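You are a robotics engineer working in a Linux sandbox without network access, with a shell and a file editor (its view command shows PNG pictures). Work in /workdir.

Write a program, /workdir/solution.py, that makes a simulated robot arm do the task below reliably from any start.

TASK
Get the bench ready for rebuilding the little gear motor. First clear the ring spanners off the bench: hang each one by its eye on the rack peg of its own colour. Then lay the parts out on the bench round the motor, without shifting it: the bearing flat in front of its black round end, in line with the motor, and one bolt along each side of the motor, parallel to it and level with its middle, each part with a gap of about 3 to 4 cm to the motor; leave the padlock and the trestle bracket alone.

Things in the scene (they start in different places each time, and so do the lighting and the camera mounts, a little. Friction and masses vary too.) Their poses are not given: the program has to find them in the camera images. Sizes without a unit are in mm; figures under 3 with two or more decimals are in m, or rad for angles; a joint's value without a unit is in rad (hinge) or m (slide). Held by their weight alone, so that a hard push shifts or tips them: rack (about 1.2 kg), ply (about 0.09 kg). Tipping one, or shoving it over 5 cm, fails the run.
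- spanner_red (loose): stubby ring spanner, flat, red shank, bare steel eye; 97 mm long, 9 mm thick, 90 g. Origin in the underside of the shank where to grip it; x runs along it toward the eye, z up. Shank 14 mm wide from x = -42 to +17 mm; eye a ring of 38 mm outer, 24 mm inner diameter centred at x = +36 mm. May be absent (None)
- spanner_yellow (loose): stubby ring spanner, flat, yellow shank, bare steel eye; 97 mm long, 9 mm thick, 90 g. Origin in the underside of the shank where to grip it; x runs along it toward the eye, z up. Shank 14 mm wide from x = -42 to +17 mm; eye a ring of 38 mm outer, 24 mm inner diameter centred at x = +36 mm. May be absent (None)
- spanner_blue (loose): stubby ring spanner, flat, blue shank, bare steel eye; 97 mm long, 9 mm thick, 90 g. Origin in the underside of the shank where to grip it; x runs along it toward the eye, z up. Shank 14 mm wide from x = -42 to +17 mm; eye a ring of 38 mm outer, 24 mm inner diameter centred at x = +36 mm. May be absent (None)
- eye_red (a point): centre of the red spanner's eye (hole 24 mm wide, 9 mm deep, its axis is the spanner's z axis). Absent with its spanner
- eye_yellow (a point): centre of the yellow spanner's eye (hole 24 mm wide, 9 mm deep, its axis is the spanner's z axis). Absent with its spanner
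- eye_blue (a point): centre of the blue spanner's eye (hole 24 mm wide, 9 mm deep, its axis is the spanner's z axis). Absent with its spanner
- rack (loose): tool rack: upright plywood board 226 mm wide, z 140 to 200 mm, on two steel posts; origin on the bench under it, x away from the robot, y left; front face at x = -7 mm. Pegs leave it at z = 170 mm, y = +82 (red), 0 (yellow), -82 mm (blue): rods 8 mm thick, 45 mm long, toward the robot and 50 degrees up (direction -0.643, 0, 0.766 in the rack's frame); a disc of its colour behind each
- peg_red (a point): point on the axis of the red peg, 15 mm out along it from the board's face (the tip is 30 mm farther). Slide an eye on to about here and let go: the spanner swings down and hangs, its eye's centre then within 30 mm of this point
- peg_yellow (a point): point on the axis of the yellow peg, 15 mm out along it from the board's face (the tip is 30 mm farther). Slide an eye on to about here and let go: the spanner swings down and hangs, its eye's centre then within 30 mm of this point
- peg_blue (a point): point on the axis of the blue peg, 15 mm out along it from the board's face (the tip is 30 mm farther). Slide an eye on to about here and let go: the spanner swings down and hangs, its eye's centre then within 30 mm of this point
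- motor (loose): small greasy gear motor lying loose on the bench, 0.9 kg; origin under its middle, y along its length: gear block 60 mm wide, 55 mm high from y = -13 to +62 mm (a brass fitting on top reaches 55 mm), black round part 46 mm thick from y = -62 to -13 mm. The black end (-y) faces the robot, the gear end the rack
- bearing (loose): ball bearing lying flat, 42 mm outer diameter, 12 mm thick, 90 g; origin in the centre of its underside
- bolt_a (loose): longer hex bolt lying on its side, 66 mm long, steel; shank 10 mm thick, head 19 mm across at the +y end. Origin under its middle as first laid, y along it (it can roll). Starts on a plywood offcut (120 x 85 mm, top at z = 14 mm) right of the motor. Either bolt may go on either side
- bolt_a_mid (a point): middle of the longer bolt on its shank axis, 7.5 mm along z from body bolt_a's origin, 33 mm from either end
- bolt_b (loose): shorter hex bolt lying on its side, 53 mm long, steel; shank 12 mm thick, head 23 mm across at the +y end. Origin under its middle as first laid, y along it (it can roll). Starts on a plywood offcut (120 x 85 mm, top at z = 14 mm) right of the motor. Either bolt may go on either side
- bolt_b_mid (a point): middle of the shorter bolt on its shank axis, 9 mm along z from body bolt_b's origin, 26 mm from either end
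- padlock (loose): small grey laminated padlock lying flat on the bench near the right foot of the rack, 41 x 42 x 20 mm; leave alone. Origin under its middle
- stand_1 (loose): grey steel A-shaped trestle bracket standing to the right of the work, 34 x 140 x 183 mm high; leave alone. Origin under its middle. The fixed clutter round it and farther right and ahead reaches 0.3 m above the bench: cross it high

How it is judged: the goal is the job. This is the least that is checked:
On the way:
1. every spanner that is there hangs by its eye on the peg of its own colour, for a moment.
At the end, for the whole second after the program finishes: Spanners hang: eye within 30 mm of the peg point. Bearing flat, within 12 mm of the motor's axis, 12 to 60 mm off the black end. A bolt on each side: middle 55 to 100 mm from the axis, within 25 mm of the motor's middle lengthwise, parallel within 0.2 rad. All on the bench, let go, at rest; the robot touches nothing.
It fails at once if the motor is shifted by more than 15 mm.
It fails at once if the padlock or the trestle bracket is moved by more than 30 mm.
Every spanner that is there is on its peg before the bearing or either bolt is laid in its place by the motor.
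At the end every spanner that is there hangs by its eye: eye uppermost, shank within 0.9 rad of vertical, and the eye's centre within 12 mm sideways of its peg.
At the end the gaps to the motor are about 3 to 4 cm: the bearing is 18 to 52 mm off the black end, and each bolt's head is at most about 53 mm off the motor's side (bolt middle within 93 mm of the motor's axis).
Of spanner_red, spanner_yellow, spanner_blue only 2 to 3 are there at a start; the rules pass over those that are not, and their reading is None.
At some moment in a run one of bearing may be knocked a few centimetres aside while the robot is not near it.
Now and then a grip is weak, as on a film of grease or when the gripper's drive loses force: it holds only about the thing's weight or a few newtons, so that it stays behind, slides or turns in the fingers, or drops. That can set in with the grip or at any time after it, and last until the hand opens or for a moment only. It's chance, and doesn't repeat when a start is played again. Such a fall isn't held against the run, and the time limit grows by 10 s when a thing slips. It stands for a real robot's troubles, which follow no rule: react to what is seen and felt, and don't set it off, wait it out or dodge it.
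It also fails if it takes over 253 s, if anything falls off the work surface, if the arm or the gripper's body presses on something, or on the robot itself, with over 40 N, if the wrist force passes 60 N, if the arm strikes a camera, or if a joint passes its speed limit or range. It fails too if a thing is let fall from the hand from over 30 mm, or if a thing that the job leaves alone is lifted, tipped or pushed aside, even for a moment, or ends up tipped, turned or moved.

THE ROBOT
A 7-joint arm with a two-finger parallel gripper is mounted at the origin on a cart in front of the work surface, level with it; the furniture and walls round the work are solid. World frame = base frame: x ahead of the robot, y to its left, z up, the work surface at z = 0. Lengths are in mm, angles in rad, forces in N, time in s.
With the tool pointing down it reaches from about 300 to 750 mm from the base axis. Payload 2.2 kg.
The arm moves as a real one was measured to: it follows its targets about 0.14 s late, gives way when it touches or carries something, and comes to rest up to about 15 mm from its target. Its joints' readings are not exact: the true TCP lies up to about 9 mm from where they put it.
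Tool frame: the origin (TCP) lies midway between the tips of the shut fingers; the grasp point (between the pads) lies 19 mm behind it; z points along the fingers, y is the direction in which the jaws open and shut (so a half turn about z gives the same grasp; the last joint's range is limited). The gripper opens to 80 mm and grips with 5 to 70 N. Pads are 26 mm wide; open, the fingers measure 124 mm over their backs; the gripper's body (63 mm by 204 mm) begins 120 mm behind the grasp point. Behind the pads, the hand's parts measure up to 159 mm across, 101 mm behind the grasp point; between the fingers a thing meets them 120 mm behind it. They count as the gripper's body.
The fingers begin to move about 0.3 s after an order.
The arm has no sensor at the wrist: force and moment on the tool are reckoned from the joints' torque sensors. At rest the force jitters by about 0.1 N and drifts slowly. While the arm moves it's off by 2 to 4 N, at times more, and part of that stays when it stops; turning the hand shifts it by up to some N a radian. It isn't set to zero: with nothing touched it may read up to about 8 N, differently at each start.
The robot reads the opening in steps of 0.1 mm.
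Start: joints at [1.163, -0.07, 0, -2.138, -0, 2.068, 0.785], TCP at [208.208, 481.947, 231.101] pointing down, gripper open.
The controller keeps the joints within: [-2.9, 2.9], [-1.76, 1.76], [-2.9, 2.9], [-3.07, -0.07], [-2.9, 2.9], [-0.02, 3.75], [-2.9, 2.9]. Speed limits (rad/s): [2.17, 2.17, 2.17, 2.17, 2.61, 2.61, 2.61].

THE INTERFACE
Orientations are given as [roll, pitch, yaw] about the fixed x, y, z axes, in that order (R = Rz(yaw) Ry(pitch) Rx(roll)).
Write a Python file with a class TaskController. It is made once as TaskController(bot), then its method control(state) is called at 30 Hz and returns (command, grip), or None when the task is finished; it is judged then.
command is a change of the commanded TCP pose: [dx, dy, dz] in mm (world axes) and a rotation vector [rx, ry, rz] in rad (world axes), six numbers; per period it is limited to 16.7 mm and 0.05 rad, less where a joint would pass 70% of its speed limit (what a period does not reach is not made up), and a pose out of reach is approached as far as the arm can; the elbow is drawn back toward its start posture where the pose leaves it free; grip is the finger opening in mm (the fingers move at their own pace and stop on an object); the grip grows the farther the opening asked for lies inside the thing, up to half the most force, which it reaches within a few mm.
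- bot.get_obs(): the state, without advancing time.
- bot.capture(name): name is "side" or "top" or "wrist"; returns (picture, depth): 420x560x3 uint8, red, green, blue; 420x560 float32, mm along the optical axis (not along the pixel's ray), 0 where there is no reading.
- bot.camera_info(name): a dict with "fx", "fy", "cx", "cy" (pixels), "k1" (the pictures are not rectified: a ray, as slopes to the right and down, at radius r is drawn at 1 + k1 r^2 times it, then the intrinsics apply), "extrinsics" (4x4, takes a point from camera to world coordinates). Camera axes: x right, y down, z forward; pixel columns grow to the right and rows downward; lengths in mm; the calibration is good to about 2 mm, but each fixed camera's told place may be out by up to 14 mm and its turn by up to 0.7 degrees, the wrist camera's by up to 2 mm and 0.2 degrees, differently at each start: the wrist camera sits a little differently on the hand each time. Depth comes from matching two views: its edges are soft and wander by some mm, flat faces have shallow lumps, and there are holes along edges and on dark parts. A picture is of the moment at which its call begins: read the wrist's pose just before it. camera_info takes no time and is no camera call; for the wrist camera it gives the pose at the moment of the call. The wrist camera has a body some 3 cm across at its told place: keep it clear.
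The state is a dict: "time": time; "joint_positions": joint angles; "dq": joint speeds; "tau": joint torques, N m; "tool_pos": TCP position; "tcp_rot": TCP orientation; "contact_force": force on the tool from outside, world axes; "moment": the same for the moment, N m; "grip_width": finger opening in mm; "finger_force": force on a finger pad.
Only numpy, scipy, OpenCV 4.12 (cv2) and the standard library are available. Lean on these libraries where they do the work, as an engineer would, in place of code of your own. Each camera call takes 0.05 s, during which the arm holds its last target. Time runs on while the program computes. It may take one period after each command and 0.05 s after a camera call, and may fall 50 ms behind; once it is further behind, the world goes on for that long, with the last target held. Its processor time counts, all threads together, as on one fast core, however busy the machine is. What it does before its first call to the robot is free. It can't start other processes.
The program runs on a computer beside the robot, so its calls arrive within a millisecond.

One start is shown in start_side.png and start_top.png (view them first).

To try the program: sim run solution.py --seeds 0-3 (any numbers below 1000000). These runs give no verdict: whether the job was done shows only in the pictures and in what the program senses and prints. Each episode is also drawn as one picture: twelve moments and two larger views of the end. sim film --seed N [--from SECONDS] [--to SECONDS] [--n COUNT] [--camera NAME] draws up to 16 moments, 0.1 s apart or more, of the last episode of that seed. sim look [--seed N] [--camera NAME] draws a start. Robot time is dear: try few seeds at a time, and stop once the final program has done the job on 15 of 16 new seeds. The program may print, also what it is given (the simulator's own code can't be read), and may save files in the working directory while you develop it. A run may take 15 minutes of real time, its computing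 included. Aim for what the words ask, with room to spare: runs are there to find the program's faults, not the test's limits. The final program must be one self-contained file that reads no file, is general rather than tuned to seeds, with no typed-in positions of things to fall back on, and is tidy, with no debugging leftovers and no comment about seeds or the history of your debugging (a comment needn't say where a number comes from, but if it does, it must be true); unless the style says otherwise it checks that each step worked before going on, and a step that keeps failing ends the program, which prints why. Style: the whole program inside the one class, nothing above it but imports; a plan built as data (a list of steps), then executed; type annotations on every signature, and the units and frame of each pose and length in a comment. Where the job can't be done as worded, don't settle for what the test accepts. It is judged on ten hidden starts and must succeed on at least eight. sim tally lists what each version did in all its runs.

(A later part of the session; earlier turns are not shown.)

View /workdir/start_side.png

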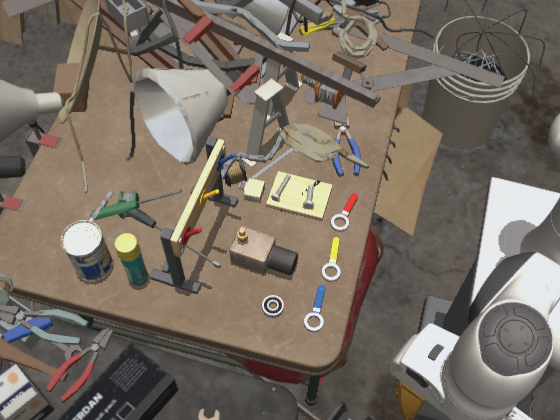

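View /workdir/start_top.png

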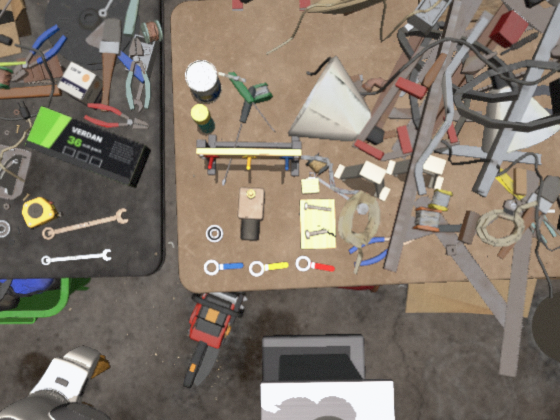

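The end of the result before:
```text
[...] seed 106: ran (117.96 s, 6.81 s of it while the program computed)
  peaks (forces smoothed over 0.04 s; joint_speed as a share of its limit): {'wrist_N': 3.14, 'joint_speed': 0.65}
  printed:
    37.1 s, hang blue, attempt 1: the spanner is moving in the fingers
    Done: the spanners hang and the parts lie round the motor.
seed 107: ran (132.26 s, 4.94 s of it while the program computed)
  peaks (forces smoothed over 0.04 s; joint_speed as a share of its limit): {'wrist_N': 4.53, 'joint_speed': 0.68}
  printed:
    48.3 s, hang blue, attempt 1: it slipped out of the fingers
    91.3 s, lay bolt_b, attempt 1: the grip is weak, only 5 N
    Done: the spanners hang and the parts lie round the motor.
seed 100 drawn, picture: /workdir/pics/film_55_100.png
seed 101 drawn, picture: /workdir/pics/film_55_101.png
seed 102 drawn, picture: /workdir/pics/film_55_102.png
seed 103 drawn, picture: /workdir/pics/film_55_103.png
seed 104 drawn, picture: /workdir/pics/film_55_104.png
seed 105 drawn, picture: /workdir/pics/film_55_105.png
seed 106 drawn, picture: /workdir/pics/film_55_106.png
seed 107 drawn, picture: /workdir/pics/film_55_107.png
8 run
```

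```bash
cd /workdir; sim run solution.py --seeds 108-115 | grep -v drawn; python3 - <<'E'
import cv2,glob,numpy as np
for name,seeds in (('e1',range(100,108)),('e2',range(108,116))):
    r=[]
    for s in seeds:
        im=cv2.imread(sorted(glob.glob(f'pics/film_*_{s}.png'))[-1])
        w=im[675:1065,120:600]; top=cv2.resize(im[790:985,760:960],(400,390),interpolation=cv2.INTER_CUBIC)
        t=np.hstack([w,top]); cv2.putText(t,str(s),(5,25),0,.9,(0,255,0),2); r.append(t)
    cv2.imwrite(f'pics/{name}.png',np.vstack([np.hstack(r[i:i+2]) for i in range(0,8,2)]))
E
sim tally | tail -9
```

View /workdir/pics/e1.png

View /workdir/pics/e2.png

```text
seed 108: ran (102.06 s, 5.56 s of it while the program computed)
  peaks (forces smoothed over 0.04 s; joint_speed as a share of its limit): {'wrist_N': 3.18, 'joint_speed': 0.68}
  printed:
    13.7 s, hang red, attempt 1: it slipped out of the fingers
    Done: the spanners hang and the parts lie round the motor.
seed 109: ran (109.8 s, 5.25 s of it while the program computed)
  peaks (forces smoothed over 0.04 s; joint_speed as a share of its limit): {'wrist_N': 3.59, 'joint_speed': 0.67}
  printed:
    Done: the spanners hang and the parts lie round the motor.
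seed 110: ran (101.77 s, 5.2 s of it while the program computed)
  peaks (forces smoothed over 0.04 s; joint_speed as a share of its limit): {'wrist_N': 2.91, 'joint_speed': 0.64}
  printed:
    52.1 s, lay bearing, attempt 1: it slipped out of the fingers
    Done: the spanners hang and the parts lie round the motor.
seed 111: ran (98.02 s, 4.22 s of it while the program computed)
  peaks (forces smoothed over 0.04 s; joint_speed as a share of its limit): {'wrist_N': 3.28, 'joint_speed': 0.67}
  printed:
    Done: the spanners hang and the parts lie round the motor.
seed 112: ran (96.79 s, 5.81 s of it while the program computed)
  peaks (forces smoothed over 0.04 s; joint_speed as a share of its limit): {'wrist_N': 3.89, 'joint_speed': 0.66}
  printed:
    Done: the spanners hang and the parts lie round the motor.
seed 113: ran (106.86 s, 4.01 s of it while the program computed)
  peaks (forces smoothed over 0.04 s; joint_speed as a share of its limit): {'wrist_N': 4.59, 'joint_speed': 0.67}
  printed:
    Done: the spanners hang and the parts lie round the motor.
seed 114: ran (100.22 s, 4.98 s of it while the program computed)
  peaks (forces smoothed over 0.04 s; joint_speed as a share of its limit): {'wrist_N': 4.82, 'joint_speed': 0.61}
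  printed:
    Done: the spanners hang and the parts lie round the motor.
seed 115: ran (101.87 s, 5.47 s of it while the program computed)
  peaks (forces smoothed over 0.04 s; joint_speed as a share of its limit): {'wrist_N': 5.7, 'joint_speed': 0.67}
  printed:
    83.6 s, lay bolt_b, attempt 1: it slipped out of the fingers
    Done: the spanners hang and the parts lie round the motor.
8 run
version 7, trk.py: 1 runs, on seeds 1; peak wrist force 2 N, highest fall 0 mm, largest shift of a thing to be left alone 0 mm
version 8, dev.py: 2 runs, on seeds 0-1; peak wrist force 6 N, highest fall 3 mm, largest shift of a thing to be left alone 27 mm
version 9, dev.py: 4 runs, on seeds 0-3; peak wrist force 9 N, highest fall 4 mm, largest shift of a thing to be left alone 0 mm
version 10, dev.py: 8 runs, on seeds 1,4-10; peak wrist force 6 N, highest fall 4 mm, largest shift of a thing to be left alone 0 mm
version 11, drop.py: 4 runs, on seeds 5-8; peak wrist force 61 N, highest fall 110 mm, largest shift of a thing to be left alone 0 mm
version 12, drop.py: 4 runs, on seeds 5,8-10; peak wrist force 5 N, highest fall 105 mm, largest shift of a thing to be left alone 0 mm
version 13, drop.py: 2 runs, on seeds 5,8; peak wrist force 2 N, highest fall 107 mm, largest shift of a thing to be left alone 0 mm
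version 14, drop.py: 2 runs, on seeds 5,8; peak wrist force 6 N, highest fall 96 mm, largest shift of a thing to be left alone 0 mm
version 15, solution.py as it stands: 16 runs, on seeds 100-115; peak wrist force 6 N, highest fall 4 mm, largest shift of a thing to be left alone 0 mm
```

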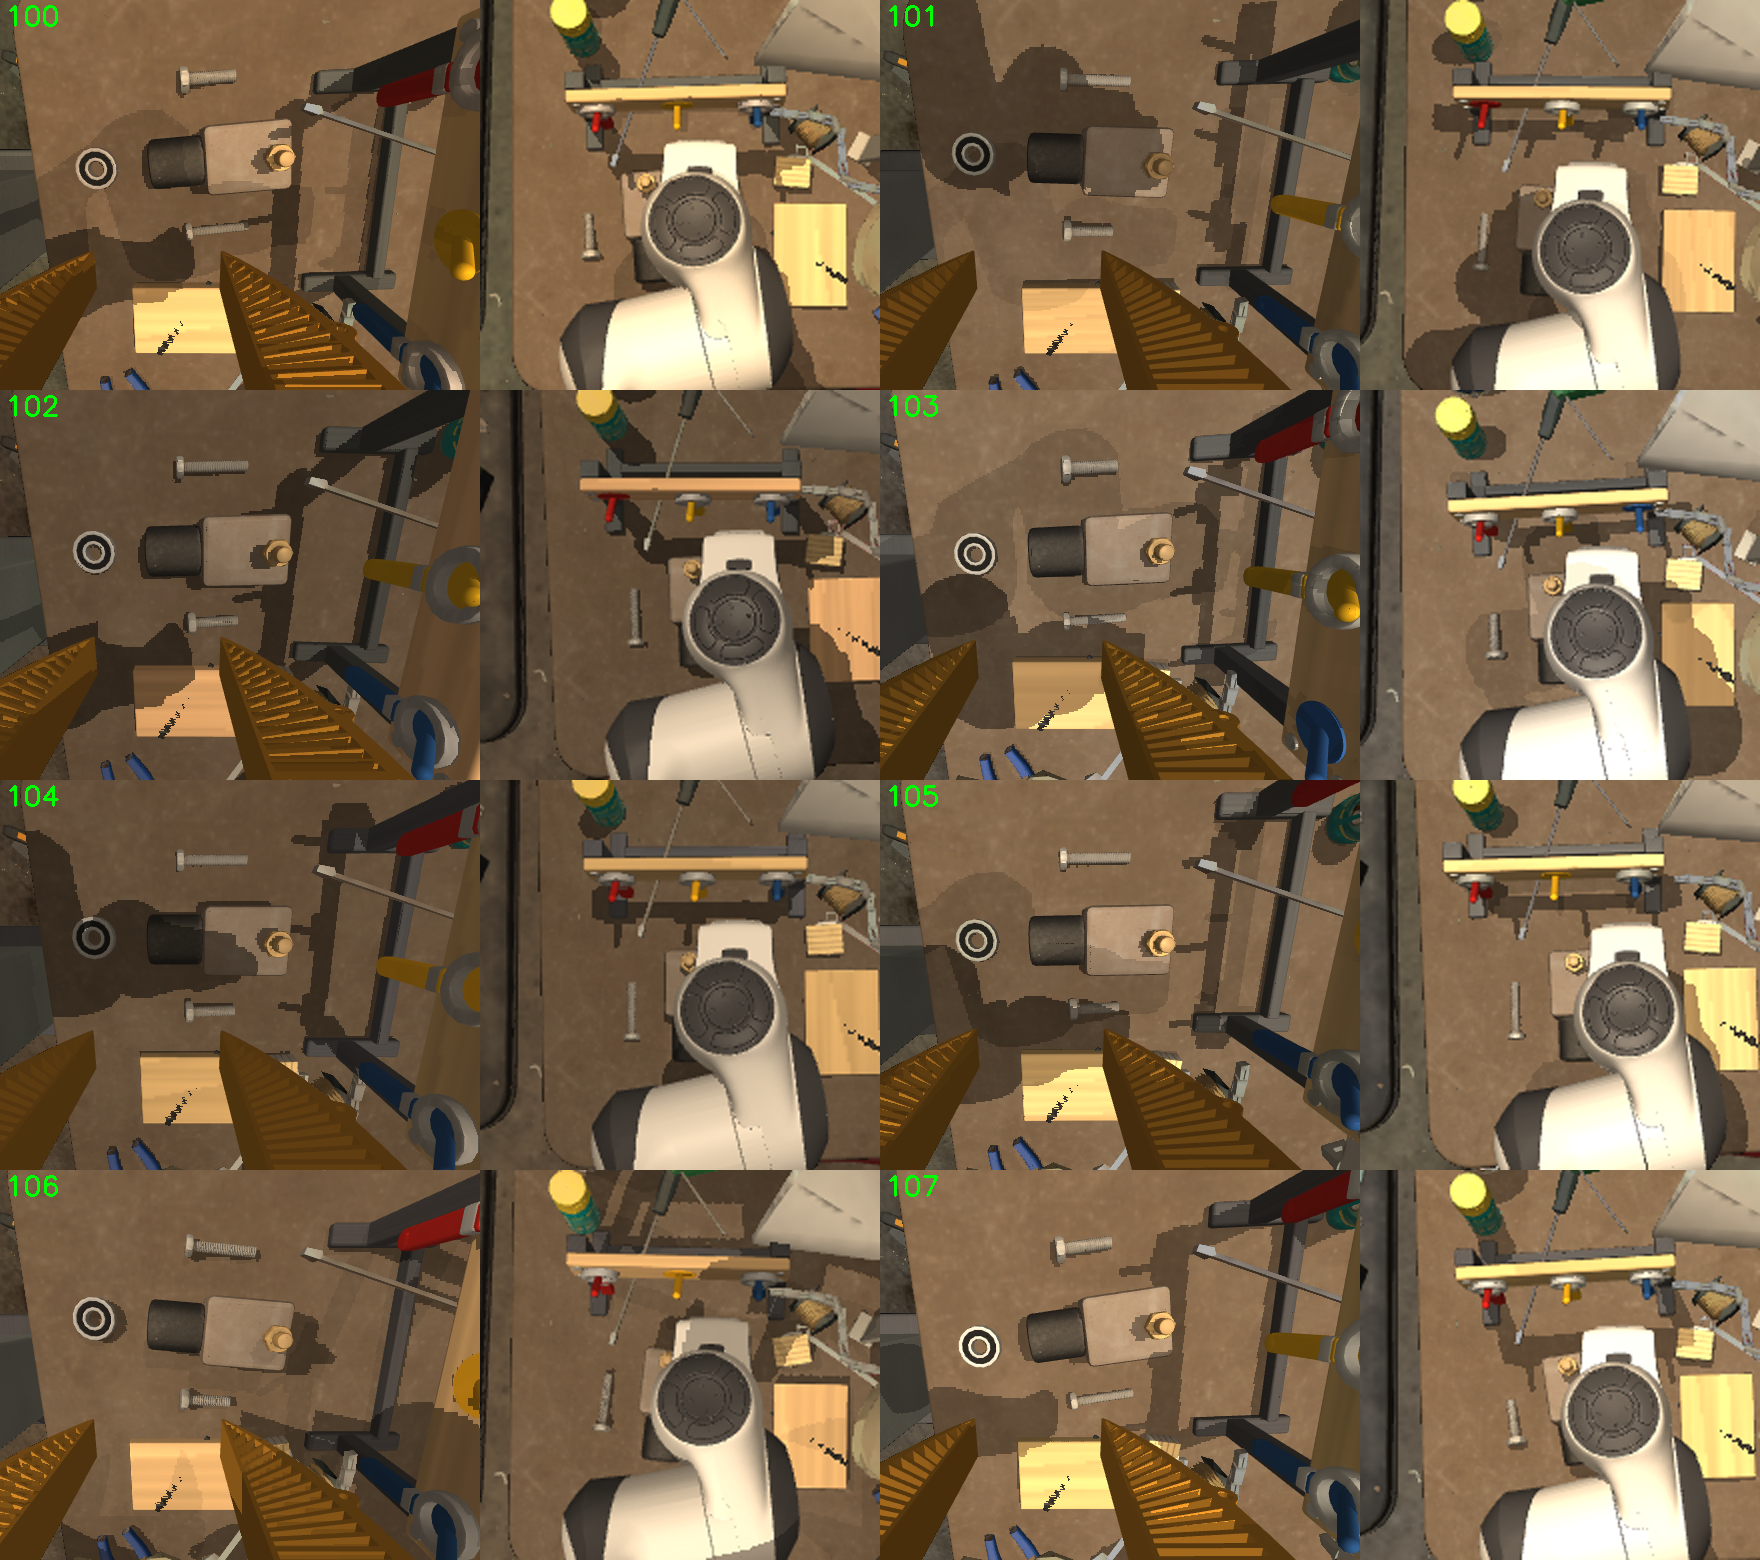

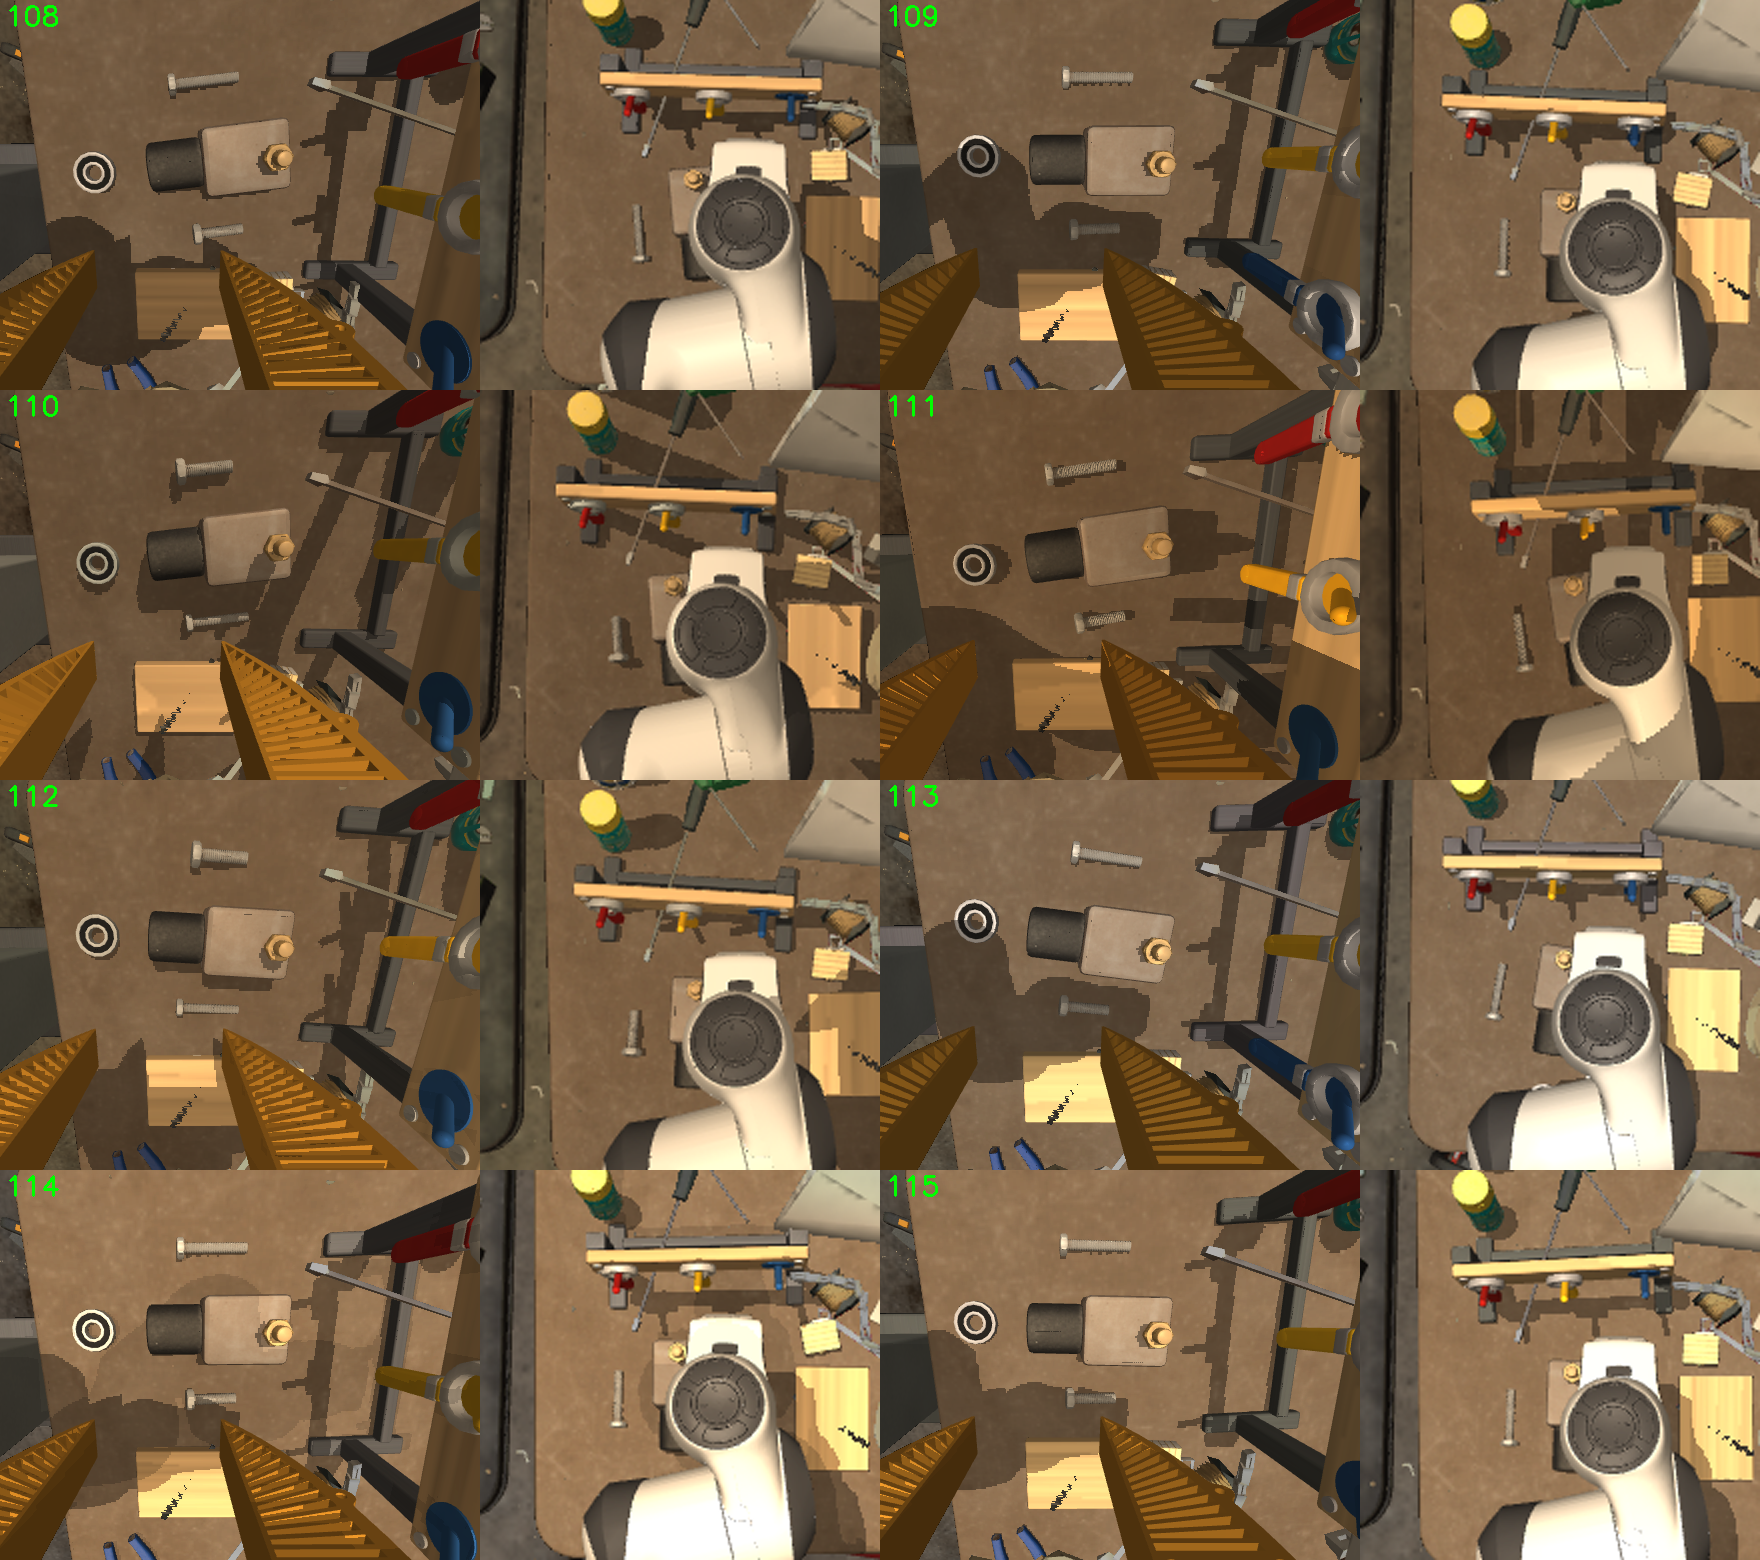

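```bash
cd /workdir; python3 - <<'E'
import cv2,glob,numpy as np
r=[]
for s in range(100,116):
    im=cv2.imread(sorted(glob.glob(f'pics/film_*_{s}.png'))[-1]); t=cv2.resize(im[90:205,110:215],None,fx=3,fy=3,interpolation=cv2.INTER_CUBIC); cv2.putText(t,str(s),(5,25),0,.9,(0,255,0),2); r.append(t)
cv2.imwrite('pics/e3.png',np.vstack([np.hstack(r[i:i+4]) for i in range(0,16,4)]))
E
grep -nE "open\(|pickle|seed|debug" solution.py
```

View /workdir/pics/e3.png

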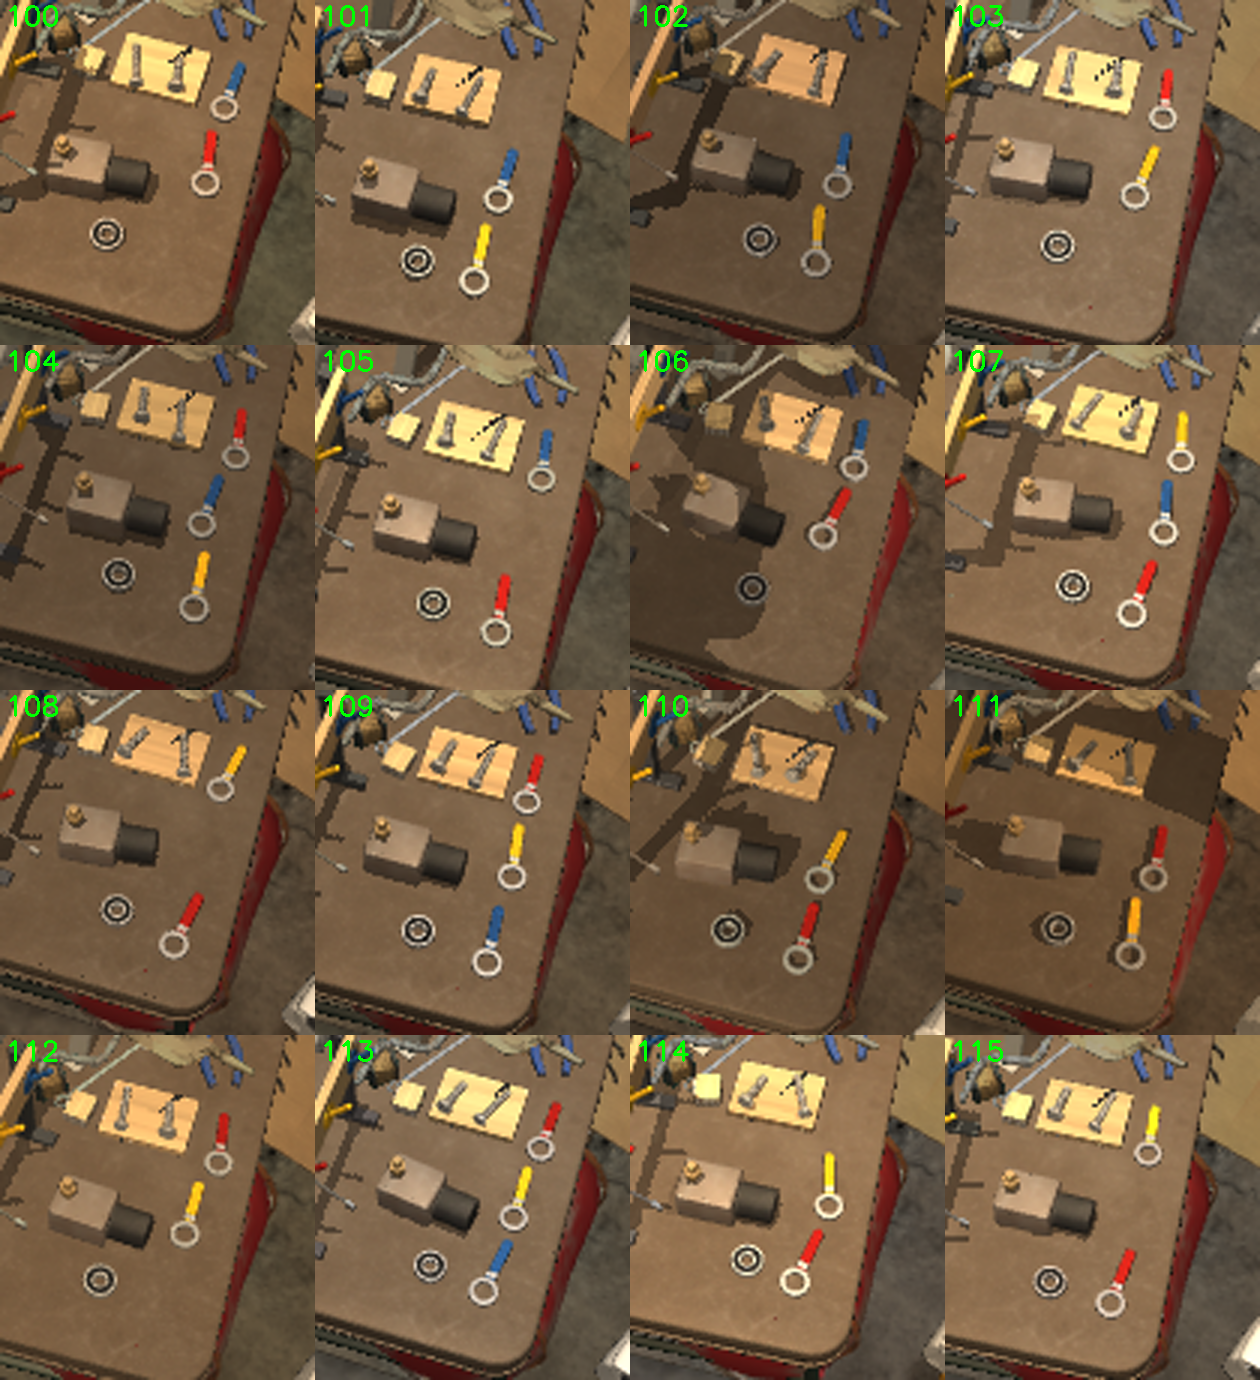

